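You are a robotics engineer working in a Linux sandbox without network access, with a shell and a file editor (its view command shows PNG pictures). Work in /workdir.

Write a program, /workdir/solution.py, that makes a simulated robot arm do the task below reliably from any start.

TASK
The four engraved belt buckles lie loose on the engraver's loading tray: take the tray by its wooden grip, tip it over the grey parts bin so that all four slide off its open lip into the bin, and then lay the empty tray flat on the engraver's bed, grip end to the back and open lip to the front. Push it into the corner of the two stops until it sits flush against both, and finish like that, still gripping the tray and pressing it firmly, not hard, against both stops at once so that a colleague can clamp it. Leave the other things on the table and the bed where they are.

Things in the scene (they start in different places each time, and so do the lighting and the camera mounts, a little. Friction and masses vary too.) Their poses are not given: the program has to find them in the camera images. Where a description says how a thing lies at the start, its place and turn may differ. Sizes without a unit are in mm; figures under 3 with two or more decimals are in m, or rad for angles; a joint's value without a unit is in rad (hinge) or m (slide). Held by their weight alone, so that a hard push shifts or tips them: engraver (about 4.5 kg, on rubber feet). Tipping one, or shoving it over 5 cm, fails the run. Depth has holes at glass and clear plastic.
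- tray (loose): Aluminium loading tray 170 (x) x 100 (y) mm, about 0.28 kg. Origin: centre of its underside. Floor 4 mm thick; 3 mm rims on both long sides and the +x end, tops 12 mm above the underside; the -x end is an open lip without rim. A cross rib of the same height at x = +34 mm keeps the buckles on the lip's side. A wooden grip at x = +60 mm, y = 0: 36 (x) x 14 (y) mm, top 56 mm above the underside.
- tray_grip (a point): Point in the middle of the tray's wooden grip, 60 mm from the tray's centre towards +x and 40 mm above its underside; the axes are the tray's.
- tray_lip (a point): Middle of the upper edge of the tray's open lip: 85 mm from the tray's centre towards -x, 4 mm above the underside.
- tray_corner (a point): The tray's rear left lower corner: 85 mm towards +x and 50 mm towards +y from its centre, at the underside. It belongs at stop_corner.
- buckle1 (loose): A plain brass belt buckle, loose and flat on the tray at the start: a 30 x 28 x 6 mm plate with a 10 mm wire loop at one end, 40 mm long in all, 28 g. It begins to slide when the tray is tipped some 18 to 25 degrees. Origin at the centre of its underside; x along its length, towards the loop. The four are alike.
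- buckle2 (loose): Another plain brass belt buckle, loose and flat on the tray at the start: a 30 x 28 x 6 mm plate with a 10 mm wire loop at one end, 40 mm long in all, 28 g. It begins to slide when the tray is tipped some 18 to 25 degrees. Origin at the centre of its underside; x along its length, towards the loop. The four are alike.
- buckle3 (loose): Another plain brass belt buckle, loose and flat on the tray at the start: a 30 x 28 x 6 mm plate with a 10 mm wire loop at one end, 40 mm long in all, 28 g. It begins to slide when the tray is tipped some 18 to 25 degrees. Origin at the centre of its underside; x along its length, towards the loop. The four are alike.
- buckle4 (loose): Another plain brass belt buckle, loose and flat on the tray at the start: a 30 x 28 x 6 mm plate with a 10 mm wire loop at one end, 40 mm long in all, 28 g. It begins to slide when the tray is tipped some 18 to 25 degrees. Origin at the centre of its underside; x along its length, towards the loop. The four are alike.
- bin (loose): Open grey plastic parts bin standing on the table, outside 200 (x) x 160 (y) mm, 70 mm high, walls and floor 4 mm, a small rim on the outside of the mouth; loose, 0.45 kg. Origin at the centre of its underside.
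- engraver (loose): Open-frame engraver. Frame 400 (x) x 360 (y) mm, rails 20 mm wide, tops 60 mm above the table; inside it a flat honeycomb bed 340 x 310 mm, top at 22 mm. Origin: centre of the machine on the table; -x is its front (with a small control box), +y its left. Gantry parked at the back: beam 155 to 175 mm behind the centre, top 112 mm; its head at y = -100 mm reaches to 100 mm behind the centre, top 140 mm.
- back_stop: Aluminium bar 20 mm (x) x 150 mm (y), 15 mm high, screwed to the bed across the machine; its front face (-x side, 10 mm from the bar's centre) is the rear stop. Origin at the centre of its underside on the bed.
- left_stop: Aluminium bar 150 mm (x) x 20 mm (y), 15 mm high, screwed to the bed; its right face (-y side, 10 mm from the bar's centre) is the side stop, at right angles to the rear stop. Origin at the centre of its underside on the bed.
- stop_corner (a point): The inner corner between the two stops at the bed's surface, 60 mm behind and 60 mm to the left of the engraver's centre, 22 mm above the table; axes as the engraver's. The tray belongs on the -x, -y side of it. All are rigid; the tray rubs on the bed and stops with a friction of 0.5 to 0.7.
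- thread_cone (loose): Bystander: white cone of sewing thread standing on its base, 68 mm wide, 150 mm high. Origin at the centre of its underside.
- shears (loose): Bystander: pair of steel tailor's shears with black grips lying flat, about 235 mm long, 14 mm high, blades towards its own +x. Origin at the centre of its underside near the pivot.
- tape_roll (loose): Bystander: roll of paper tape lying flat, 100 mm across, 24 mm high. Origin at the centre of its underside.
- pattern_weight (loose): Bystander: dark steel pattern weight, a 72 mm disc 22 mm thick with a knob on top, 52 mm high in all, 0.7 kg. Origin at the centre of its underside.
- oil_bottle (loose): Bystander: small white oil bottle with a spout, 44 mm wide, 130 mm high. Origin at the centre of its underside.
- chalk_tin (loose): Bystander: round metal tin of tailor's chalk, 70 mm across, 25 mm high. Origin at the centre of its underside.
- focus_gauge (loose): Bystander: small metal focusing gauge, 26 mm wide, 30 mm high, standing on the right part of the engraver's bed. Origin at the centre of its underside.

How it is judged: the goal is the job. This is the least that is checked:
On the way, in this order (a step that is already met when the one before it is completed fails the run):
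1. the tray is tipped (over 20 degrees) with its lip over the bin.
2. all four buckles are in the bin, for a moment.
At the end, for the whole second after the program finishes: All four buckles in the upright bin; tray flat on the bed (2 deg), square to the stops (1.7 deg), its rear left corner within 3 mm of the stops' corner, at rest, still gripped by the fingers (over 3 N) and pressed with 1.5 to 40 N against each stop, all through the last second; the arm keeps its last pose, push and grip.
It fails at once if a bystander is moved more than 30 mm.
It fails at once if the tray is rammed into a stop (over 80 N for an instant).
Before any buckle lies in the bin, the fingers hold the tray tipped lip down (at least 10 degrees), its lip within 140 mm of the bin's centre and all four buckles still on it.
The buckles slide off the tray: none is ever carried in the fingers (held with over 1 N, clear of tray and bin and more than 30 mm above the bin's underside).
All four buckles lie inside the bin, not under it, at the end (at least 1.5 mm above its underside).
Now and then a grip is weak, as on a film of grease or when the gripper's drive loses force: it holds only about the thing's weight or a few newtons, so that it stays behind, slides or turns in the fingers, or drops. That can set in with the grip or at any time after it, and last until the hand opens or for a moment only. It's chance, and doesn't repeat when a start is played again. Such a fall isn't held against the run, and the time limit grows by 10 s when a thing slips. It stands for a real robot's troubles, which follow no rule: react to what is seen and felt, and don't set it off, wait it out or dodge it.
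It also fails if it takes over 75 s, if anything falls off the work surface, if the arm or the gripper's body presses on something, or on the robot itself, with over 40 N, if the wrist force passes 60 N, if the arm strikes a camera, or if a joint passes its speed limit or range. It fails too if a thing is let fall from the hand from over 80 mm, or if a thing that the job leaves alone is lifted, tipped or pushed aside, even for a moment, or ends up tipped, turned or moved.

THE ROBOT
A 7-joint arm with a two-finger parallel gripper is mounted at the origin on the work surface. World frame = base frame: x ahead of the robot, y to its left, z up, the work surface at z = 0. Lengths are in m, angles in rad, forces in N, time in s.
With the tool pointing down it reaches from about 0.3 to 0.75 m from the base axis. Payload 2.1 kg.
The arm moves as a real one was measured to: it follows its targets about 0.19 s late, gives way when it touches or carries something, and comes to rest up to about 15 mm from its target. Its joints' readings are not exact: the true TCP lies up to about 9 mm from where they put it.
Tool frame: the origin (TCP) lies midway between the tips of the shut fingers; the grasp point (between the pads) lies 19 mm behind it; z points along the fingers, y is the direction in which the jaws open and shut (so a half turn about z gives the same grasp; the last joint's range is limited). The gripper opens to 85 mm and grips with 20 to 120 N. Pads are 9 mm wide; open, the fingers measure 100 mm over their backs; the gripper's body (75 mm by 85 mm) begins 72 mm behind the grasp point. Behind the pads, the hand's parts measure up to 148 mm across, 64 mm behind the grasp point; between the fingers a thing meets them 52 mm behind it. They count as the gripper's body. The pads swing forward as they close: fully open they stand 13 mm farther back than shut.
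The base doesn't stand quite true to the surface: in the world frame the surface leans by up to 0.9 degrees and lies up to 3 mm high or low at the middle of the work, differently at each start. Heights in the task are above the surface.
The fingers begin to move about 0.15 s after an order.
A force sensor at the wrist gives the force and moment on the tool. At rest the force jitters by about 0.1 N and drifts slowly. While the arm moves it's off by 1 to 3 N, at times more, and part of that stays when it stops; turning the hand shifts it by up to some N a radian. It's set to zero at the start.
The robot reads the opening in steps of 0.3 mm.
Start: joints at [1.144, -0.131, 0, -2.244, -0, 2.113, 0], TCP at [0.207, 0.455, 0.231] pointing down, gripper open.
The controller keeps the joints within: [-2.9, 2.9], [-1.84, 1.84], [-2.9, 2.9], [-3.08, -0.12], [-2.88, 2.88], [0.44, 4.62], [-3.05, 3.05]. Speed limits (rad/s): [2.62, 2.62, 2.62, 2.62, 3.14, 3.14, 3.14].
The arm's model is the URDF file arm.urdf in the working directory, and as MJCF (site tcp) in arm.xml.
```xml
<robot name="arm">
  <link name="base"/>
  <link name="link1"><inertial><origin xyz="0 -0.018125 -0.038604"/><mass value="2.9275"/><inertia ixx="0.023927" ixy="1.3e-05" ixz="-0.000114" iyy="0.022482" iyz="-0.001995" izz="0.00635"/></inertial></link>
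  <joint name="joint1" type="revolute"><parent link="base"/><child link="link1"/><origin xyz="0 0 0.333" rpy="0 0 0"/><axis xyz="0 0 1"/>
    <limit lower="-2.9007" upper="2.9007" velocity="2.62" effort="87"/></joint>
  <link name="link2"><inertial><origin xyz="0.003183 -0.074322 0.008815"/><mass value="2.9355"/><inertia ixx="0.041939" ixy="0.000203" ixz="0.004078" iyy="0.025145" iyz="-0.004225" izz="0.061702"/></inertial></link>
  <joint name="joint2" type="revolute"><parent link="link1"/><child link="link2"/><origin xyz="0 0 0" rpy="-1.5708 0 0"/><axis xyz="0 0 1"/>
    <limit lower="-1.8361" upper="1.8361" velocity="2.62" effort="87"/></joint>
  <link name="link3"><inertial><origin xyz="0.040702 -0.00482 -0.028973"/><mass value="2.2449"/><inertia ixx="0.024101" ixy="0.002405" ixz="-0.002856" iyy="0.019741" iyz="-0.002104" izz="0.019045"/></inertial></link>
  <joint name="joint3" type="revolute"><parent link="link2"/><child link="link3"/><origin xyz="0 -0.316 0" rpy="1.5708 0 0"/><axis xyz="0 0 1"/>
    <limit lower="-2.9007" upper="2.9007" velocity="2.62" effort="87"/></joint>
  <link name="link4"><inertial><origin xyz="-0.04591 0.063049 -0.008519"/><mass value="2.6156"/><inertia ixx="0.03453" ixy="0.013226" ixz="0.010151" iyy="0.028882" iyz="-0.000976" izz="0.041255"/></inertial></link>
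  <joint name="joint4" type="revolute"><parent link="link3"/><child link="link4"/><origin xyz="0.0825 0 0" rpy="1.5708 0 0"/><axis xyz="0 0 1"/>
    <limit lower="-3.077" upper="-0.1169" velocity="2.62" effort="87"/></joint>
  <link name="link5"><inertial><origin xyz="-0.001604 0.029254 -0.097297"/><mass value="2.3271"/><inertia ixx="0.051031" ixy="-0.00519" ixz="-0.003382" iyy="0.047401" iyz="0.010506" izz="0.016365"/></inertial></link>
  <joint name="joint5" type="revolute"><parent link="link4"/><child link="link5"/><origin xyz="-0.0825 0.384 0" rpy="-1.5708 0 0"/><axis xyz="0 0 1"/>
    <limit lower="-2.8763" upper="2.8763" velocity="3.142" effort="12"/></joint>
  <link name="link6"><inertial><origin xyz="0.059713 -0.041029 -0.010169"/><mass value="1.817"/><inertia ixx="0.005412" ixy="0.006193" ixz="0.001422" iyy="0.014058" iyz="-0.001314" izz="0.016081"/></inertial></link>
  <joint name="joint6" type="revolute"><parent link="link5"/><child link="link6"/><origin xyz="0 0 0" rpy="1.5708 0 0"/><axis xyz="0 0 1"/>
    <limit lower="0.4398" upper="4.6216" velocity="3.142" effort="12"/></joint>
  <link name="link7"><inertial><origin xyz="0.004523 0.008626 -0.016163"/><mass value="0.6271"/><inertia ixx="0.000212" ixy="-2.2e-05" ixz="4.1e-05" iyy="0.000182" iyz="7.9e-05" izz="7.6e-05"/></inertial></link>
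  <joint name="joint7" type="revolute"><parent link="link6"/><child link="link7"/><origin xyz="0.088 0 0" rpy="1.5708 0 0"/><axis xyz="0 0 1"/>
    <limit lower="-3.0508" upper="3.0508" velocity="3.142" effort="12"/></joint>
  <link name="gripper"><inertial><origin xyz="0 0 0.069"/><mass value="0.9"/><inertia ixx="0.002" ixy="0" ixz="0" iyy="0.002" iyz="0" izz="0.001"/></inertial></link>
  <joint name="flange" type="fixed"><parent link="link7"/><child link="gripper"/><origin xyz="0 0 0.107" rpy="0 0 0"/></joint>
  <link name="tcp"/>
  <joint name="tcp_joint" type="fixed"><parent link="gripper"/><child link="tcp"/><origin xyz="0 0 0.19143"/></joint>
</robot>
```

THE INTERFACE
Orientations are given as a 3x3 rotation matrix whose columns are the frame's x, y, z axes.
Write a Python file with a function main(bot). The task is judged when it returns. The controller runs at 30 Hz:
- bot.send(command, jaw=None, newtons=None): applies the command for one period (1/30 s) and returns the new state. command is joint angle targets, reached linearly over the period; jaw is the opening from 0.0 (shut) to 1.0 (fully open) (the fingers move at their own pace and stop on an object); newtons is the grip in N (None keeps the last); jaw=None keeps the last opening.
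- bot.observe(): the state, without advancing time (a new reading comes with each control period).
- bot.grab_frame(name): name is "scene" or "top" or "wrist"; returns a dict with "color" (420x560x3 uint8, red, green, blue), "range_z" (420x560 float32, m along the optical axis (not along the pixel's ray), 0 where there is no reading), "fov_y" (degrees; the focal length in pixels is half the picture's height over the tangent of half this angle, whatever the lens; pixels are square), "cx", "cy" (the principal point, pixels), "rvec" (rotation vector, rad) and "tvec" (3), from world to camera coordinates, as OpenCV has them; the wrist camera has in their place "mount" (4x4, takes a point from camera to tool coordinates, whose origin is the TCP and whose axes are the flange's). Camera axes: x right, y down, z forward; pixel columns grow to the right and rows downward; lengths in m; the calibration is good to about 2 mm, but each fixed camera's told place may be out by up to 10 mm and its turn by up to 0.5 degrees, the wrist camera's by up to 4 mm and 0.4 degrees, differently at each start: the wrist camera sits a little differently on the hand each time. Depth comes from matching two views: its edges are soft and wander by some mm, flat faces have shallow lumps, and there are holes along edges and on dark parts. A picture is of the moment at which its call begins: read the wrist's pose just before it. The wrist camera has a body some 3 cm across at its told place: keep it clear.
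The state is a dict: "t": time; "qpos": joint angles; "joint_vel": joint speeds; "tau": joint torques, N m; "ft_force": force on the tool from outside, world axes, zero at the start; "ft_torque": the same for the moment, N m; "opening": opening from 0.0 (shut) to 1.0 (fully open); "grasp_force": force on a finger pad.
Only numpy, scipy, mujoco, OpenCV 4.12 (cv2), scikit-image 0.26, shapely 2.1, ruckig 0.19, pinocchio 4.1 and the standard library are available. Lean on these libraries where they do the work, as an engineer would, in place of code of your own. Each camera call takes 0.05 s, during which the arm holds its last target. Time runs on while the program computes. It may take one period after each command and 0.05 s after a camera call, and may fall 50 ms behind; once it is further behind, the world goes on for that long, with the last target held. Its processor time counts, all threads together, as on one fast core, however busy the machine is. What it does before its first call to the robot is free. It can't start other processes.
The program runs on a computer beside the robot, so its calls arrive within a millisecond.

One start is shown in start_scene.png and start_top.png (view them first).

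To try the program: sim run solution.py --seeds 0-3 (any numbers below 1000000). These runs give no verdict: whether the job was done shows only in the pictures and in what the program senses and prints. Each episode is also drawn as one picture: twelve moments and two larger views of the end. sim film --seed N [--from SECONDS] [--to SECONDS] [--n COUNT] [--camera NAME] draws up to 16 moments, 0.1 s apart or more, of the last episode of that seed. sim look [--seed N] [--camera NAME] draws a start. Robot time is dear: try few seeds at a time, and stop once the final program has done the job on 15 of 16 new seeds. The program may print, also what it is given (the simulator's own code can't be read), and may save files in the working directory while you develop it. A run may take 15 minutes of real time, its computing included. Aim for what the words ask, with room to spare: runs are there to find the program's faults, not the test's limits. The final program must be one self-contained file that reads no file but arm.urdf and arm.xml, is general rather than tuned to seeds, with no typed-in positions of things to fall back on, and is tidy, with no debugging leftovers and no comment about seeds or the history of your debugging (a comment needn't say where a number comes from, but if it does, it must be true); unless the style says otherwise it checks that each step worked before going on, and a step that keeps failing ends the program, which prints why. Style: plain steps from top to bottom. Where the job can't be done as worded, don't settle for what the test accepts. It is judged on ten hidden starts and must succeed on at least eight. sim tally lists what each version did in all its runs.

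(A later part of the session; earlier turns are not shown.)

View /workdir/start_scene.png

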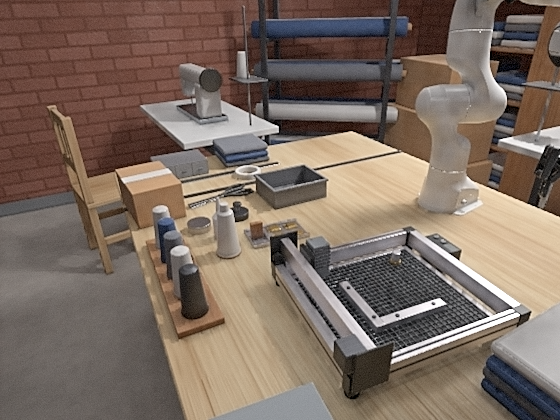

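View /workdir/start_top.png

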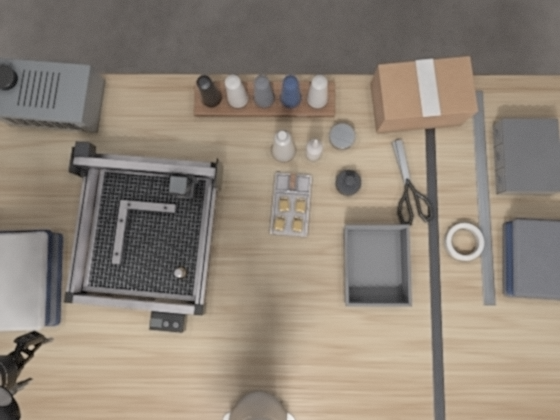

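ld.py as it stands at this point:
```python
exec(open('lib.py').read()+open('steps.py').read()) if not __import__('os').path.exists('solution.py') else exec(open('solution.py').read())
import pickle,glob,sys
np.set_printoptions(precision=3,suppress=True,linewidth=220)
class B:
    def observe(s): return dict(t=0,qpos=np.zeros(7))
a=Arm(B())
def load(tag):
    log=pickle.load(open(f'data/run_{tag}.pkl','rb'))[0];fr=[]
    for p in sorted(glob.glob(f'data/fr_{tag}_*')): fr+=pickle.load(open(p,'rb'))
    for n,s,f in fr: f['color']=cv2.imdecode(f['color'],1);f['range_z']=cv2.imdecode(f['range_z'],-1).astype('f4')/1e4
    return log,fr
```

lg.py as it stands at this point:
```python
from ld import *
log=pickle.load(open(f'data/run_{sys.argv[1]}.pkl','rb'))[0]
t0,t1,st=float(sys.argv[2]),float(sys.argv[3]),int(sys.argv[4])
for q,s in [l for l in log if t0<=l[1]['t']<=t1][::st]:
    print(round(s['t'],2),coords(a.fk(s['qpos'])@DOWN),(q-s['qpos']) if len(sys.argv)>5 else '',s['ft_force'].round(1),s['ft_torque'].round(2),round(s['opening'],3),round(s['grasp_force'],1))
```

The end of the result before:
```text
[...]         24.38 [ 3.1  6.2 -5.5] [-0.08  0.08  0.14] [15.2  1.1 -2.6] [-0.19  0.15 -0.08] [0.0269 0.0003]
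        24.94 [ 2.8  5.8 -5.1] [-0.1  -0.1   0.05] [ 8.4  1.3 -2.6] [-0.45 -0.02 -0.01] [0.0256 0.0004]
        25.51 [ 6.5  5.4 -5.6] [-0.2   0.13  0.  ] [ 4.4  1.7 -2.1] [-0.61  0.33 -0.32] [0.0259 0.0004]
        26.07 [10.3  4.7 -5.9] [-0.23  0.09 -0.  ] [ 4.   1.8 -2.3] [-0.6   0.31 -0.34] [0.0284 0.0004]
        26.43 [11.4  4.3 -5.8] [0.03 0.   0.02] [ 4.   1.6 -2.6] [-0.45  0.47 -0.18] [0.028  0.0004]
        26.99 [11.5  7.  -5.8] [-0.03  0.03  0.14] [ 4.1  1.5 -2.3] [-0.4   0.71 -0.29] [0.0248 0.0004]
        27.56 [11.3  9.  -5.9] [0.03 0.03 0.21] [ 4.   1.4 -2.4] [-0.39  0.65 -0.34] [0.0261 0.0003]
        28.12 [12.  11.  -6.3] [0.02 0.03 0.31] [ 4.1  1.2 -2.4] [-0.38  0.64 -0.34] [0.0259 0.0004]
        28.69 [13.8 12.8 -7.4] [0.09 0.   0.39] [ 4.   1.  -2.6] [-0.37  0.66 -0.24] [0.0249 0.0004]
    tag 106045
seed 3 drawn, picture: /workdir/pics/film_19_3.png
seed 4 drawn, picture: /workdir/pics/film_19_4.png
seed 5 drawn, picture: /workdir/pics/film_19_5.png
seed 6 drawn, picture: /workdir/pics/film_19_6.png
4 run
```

```bash
cd /workdir; cat > t5.py <<'E'
from ld import *
o=[];o2=[]
for tag in sys.argv[1:]:
    log,fr=load(tag);n,s,f=fr[-1]
    z=f['range_z'];f2=dict(f);f2['range_z']=np.where(z>0,z,.01);v=View(f2,GRASP@DOWN);h=v.points[:,2].reshape(z.shape)
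    o.append(f['color'][:,60:500,::-1]);o2.append(cv2.applyColorMap(np.clip((h+.008)/.026*255,0,255).astype('u1'),cv2.COLORMAP_TURBO)[:,60:500])
cv2.imwrite('m.png',np.vstack([np.hstack(o),np.hstack(o2)]))
E
python t5.py 100352 75690 88741 106045; python lg.py 100352 7 13 3
```

View /workdir/m.png

View /workdir/pics/film_19_5.png

```text
7.01 [ 0.515  0.044  0.022  0.999 -0.02  -0.037]  [ 0.3 -0.2 -0.5] [-0.01  0.04  0.01] 0.448 0.0
7.11 [ 0.515  0.044  0.022  0.999 -0.02  -0.036]  [-0.1 -0.2 -0.2] [-0.02  0.09  0.01] 0.448 0.0
7.21 [ 0.515  0.045  0.022  0.999 -0.02  -0.036]  [-0.1 -0.1 -0. ] [-0.02  0.05 -0.02] 0.448 0.0
7.31 [ 0.515  0.045  0.022  0.999 -0.02  -0.036]  [-0.1 -0.4 -0.2] [-0.01  0.05 -0.01] 0.448 0.0
7.41 [ 0.515  0.045  0.022  0.999 -0.02  -0.036]  [-0.  -0.1 -0.2] [-0.01  0.05 -0.  ] 0.448 0.0
7.51 [ 0.515  0.045  0.022  0.999 -0.02  -0.036]  [ 0.  -0.3 -0.3] [-0.01  0.06 -0.  ] 0.448 0.0
7.61 [ 0.515  0.045  0.021  0.999 -0.019 -0.035]  [-0.1 -0.2 -0.1] [-0.01  0.05 -0.01] 0.321 0.0
7.71 [ 0.514  0.045  0.021  0.999 -0.019 -0.035]  [-0.1 -0.2 -0. ] [-0.01  0.05 -0.01] 0.217 0.0
7.81 [ 0.514  0.045  0.021  1.    -0.019 -0.034]  [-1.7 -2.5  3.4] [-0.59  0.34 -0.04] 0.161 5.1
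7.91 [ 0.514  0.045  0.021  1.    -0.019 -0.035]  [-2.4 -0.2  1.3] [ 0.13  0.84 -0.08] 0.131 98.5
8.01 [ 0.514  0.045  0.021  1.    -0.019 -0.035]  [-1.3 -0.2  2.9] [ 0.12  0.6  -0.08] 0.131 97.8
8.11 [ 0.514  0.045  0.021  1.    -0.019 -0.035]  [-0.2  0.2 -0.6] [ 0.23  0.25 -0.06] 0.146 51.4
8.21 [ 0.514  0.045  0.021  1.    -0.019 -0.034]  [ 0.6 -0.2  0.1] [ 0.13 -0.05 -0.04] 0.161 9.1
8.41 [ 0.514  0.045  0.021  1.    -0.019 -0.034]  [ 0.8 -0.3  0.3] [ 0.07 -0.03 -0.03] 0.161 8.3
8.51 [ 0.514  0.045  0.021  1.    -0.019 -0.035]  [-1.6 -0.1 -1. ] [ 0.15  0.58 -0.03] 0.161 8.1
8.66 [ 0.518  0.046  0.024  0.999 -0.021 -0.034]  [-0.1  0.4 -4.9] [ 0.24 -0.13  0.03] 0.127 99.1
8.76 [ 0.521  0.046  0.028  1.    -0.02  -0.029]  [ 0.3  0.3 -4.6] [ 0.18 -0.24  0.01] 0.127 99.1
8.86 [ 0.52   0.045  0.033  1.001 -0.008 -0.013]  [ 0.3 -0.1 -4.5] [ 0.17 -0.16  0.01] 0.127 99.1
9.01 [ 0.517  0.045  0.037  1.001  0.    -0.002]  [ 0.1 -0.3 -4.1] [ 0.17 -0.11  0.  ] 0.127 99.1
9.11 [ 0.517  0.045  0.037  1.001  0.001 -0.002]  [-0.   0.1 -4.8] [ 0.19 -0.15  0.01] 0.127 99.1
9.26 [ 0.516  0.044  0.037  1.008  0.001 -0.001]  [-0.   0.4 -4.2] [ 0.25 -0.21  0.01] 0.127 99.1
9.36 [0.512 0.039 0.037 1.025 0.003 0.002]  [ 0.8  1.6 -3.6] [ 0.41 -0.4  -0.  ] 0.127 99.1
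9.51 [0.493 0.017 0.036 1.084 0.01  0.014]  [ 1.7 -0.4 -3.6] [ 0.27 -0.3   0.02] 0.127 99.1
9.61 [ 0.476 -0.001  0.036  1.129  0.012  0.018]  [ 0.4  0.5 -3.6] [ 0.35 -0.28 -0.01] 0.127 99.1
9.71 [ 0.458 -0.022  0.036  1.196  0.01   0.017]  [-0.7 -0.5 -4.3] [ 0.18 -0.2  -0.  ] 0.127 99.1
9.86 [ 0.433 -0.049  0.037  1.273  0.007  0.018]  [-0.4 -1.3 -4. ] [ 0.07 -0.07 -0.02] 0.127 99.1
9.96 [ 0.422 -0.058  0.038  1.31   0.006  0.018]  [-0.8 -1.7 -4.8] [ 0.03 -0.04  0.  ] 0.127 99.1
10.11 [ 0.412 -0.065  0.04   1.345  0.003  0.015]  [-0.3  0.6 -4.5] [ 0.18 -0.14  0.01] 0.127 99.1
10.21 [ 0.404 -0.073  0.041  1.374  0.002  0.014]  [ 1.2  1.6 -3.8] [ 0.43 -0.26 -0.  ] 0.127 99.1
10.36 [ 0.385 -0.095  0.04   1.432 -0.001  0.015]  [-1.6 -1.6 -4.6] [ 0.   -0.02  0.01] 0.127 99.1
10.46 [ 0.377 -0.104  0.039  1.451 -0.003  0.016]  [-2.7 -2.2 -4.5] [-0.09  0.07  0.  ] 0.127 99.1
10.56 [ 0.376 -0.105  0.04   1.451 -0.002  0.014]  [-0.5 -0.1 -4.4] [ 0.1  -0.03 -0.02] 0.127 99.1
10.71 [ 0.382 -0.103  0.048  1.46   0.    -0.005]  [ 0.9  0.4 -6.3] [ 0.22 -0.12  0.02] 0.127 99.1
10.81 [ 0.388 -0.103  0.063  1.464  0.002 -0.019]  [ 0.1  1.5 -6.1] [ 0.23 -0.21  0.02] 0.127 99.1
10.96 [ 0.387 -0.104  0.095  1.46   0.001 -0.011]  [-0.1  0.1 -2.6] [ 0.19 -0.04  0.01] 0.127 99.1
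11.06 [ 0.382 -0.105  0.109  1.453 -0.001 -0.005]  [-0.7  2.2 -1.5] [ 0.41 -0.01 -0.01] 0.127 99.2
11.21 [ 0.374 -0.123  0.111  1.45   0.003  0.002]  [ 0.7  1.7 -3.6] [ 0.32 -0.1   0.  ] 0.127 99.1
11.31 [ 0.368 -0.142  0.11   1.454  0.003  0.005]  [-0.5  2.3 -5.7] [ 0.38 -0.01  0.  ] 0.127 99.1
11.41 [ 0.364 -0.165  0.111  1.456  0.001  0.002]  [-0.2  0.5 -4.8] [ 0.15 -0.04  0.03] 0.127 99.1
11.56 [ 0.364 -0.193  0.113  1.452  0.002 -0.005]  [-0.7 -0.2 -3.8] [-0.1   0.08 -0.01] 0.127 99.1
11.66 [ 0.365 -0.198  0.116  1.449 -0.035 -0.008]  [ 0.7  0.2 -4.2] [ 0.01 -0.1   0.02] 0.127 99.1
11.81 [ 0.364 -0.201  0.123  1.453 -0.148 -0.001]  [-1.4  0.2 -5. ] [-0.05  0.03 -0.01] 0.127 99.1
11.91 [ 0.363 -0.204  0.126  1.456 -0.205 -0.003]  [ 0.3 -1.8 -3.6] [-0.47  0.04 -0.01] 0.127 99.1
12.06 [ 0.364 -0.204  0.126  1.453 -0.236 -0.006]  [-0.4 -0.2 -4.3] [-0.48  0.08 -0.01] 0.127 99.1
12.16 [ 0.365 -0.203  0.125  1.452 -0.239 -0.004]  [-0.1  0.4 -4.8] [-0.44  0.03  0.  ] 0.127 99.1
12.26 [ 0.366 -0.202  0.126  1.451 -0.248 -0.001]  [-0.1  0.9 -4. ] [-0.45  0.02 -0.  ] 0.127 99.1
12.41 [ 0.366 -0.205  0.131  1.452 -0.278 -0.001]  [ 0.7  0.2 -4.1] [-0.67  0.   -0.03] 0.127 99.1
12.51 [ 0.365 -0.208  0.136  1.451 -0.316 -0.001]  [ 0.   0.6 -3.9] [-0.65  0.06 -0.02] 0.127 99.1
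12.66 [ 0.363 -0.215  0.144  1.452 -0.392 -0.003]  [-0.5 -0.  -3.2] [-0.73  0.11  0.01] 0.127 99.1
12.76 [ 0.363 -0.22   0.149  1.453 -0.443 -0.004]  [-0.1 -0.2 -4.4] [-0.96  0.11  0.  ] 0.127 99.2
12.91 [ 0.364 -0.224  0.156  1.461 -0.531 -0.005]  [ 0.8  0.7 -3.7] [-1.06  0.14 -0.02] 0.127 99.2
```

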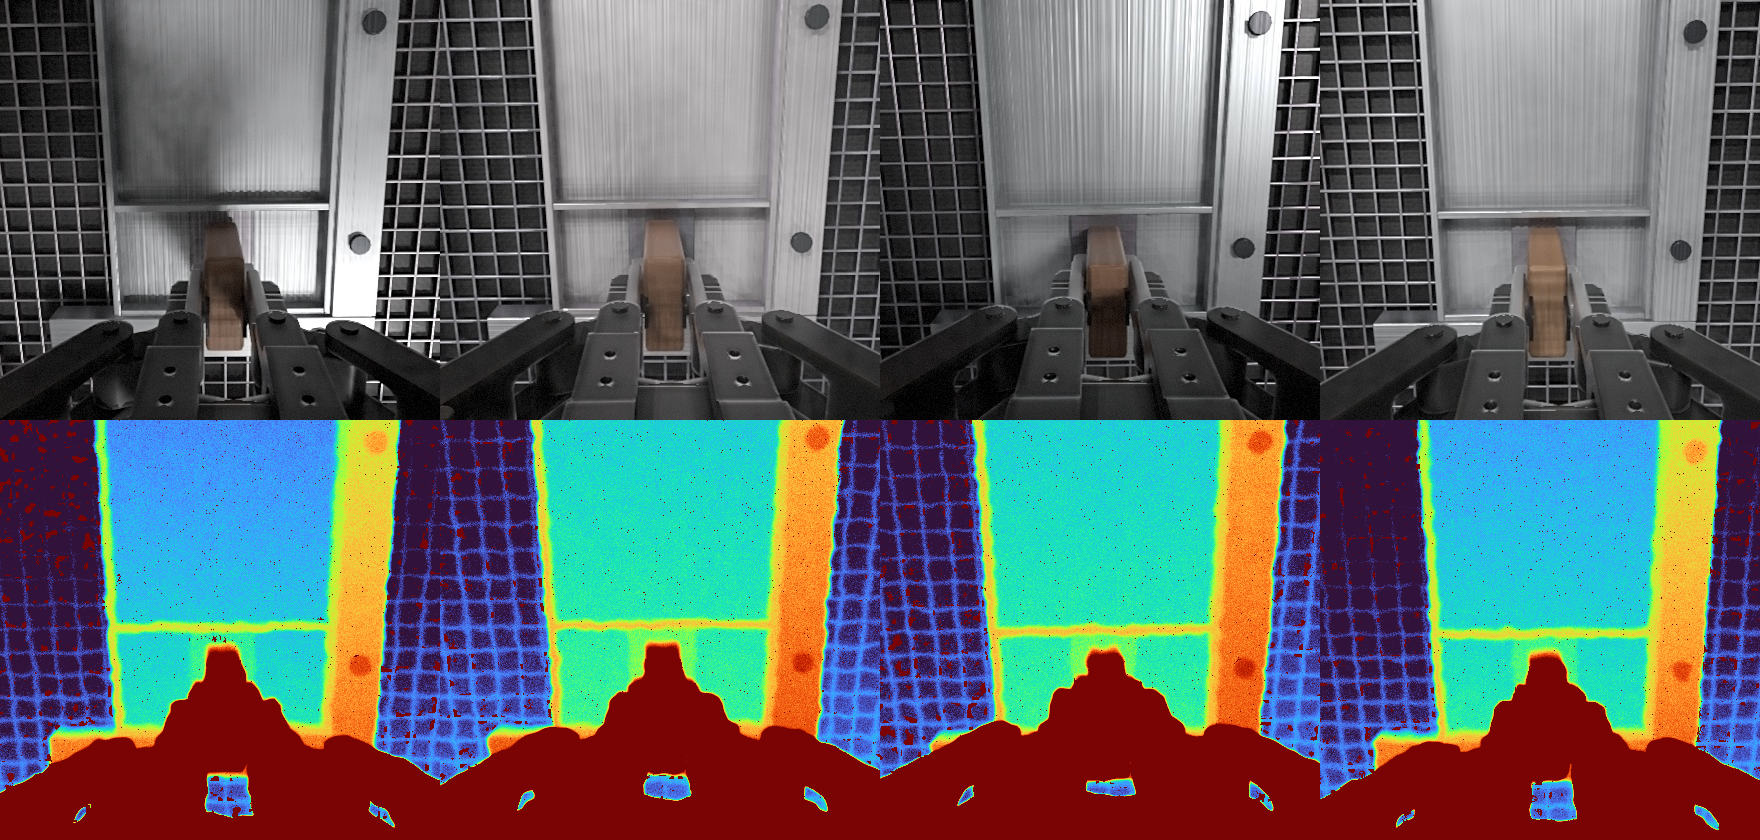

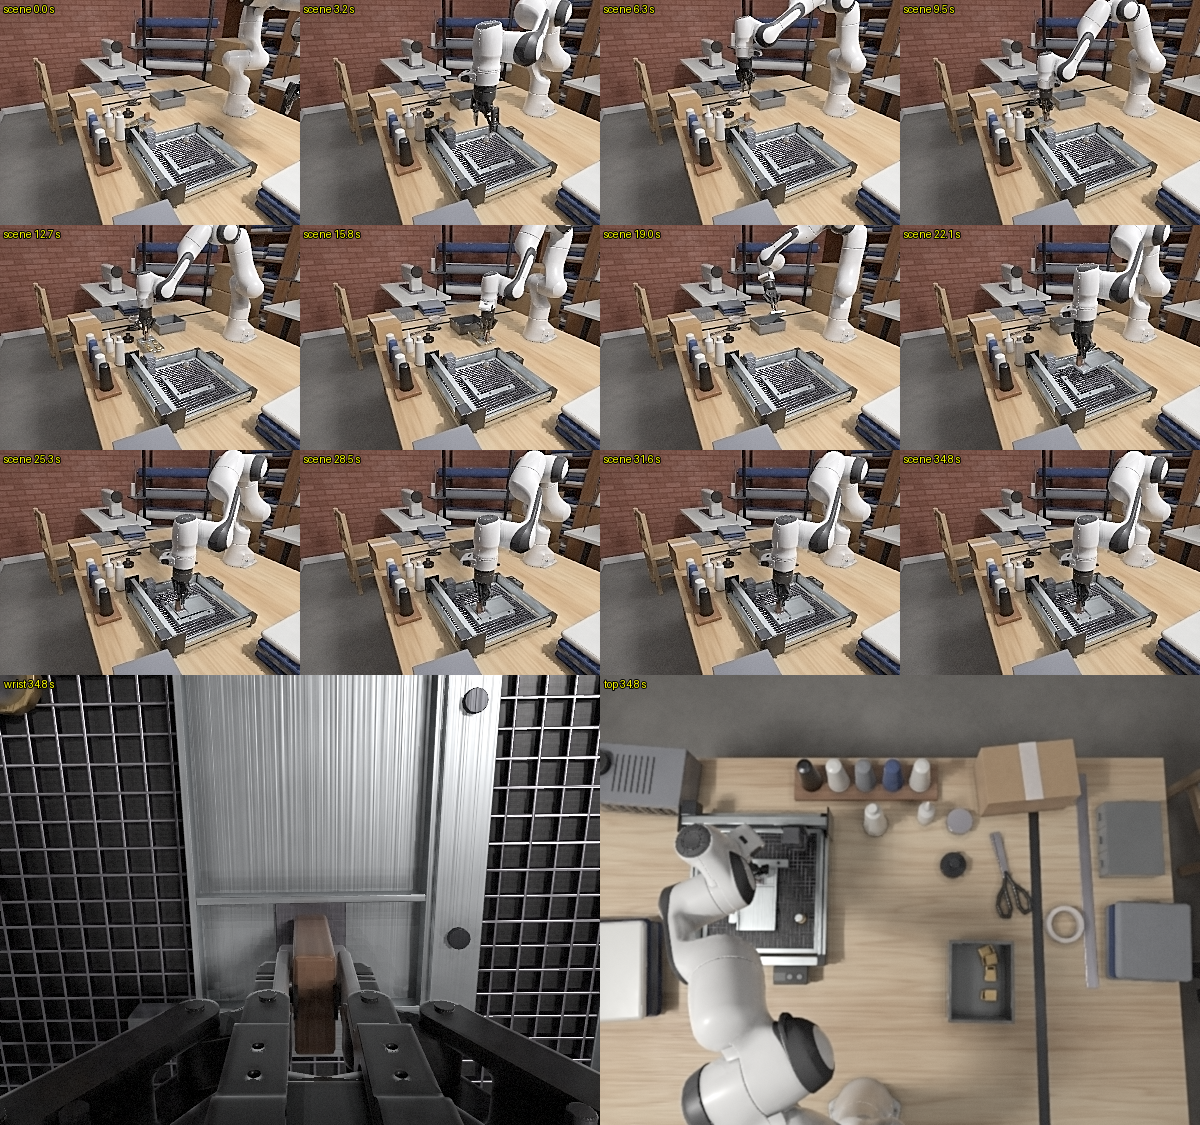

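```bash
cd /workdir; cat > t6.py <<'E'
from ld import *
for tag in (56833,100352,75690,88741,106045):
    log,fr=load(tag);n,s,f=fr[2];T=a.fk(s['qpos']);v=View(f,T)
    tr,sc=measure_tray(v,T@DOWN@pose(-.045,0,-.19));x,y,z=apply(inv(tr),v.points).T
    P=lambda m:np.percentile(v.hsv[m],[5,50,95],axis=0).T.astype(int).tolist()
    print(tag,'grip',P(box(x,y,.016,.005,.06)&(z>.05)),'floor',P(box(x,y,.08,.045)&(z<.005)),'brass',P(box(x,y,.05,.04,-.03)&(z>.009)),'table',P((abs(y)>.07)&(abs(z)<.004)))
E
python t6.py
```

```text
56833 grip [[11, 12, 15], [56, 97, 105], [112, 137, 145]] floor [[0, 135, 135], [0, 5, 42], [69, 113, 140]] brass [[16, 17, 18], [78, 105, 112], [144, 156, 181]] table [[16, 17, 18], [56, 63, 73], [97, 164, 179]]
100352 grip [[10, 12, 14], [55, 77, 89], [103, 126, 147]] floor [[0, 100, 135], [0, 5, 27], [72, 144, 175]] brass [[17, 18, 19], [77, 103, 109], [128, 146, 158]] table [[16, 17, 18], [53, 60, 72], [85, 159, 173]]
75690 grip [[11, 12, 12], [77, 89, 95], [105, 113, 120]] floor [[0, 160, 168], [4, 5, 31], [88, 137, 156]] brass [[17, 19, 20], [65, 102, 109], [50, 133, 148]] table [[18, 19, 20], [55, 64, 75], [82, 134, 155]]
88741 grip [[10, 12, 12], [75, 91, 98], [102, 111, 119]] floor [[0, 100, 128], [0, 6, 29], [81, 120, 139]] brass [[17, 18, 19], [79, 106, 114], [117, 135, 162]] table [[14, 16, 17], [52, 60, 71], [90, 150, 167]]
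106045 grip [[11, 13, 15], [41, 88, 98], [76, 119, 126]] floor [[0, 100, 135], [0, 6, 24], [89, 129, 155]] brass [[18, 19, 20], [76, 102, 110], [112, 127, 150]] table [[15, 17, 18], [52, 58, 68], [110, 143, 161]]
```

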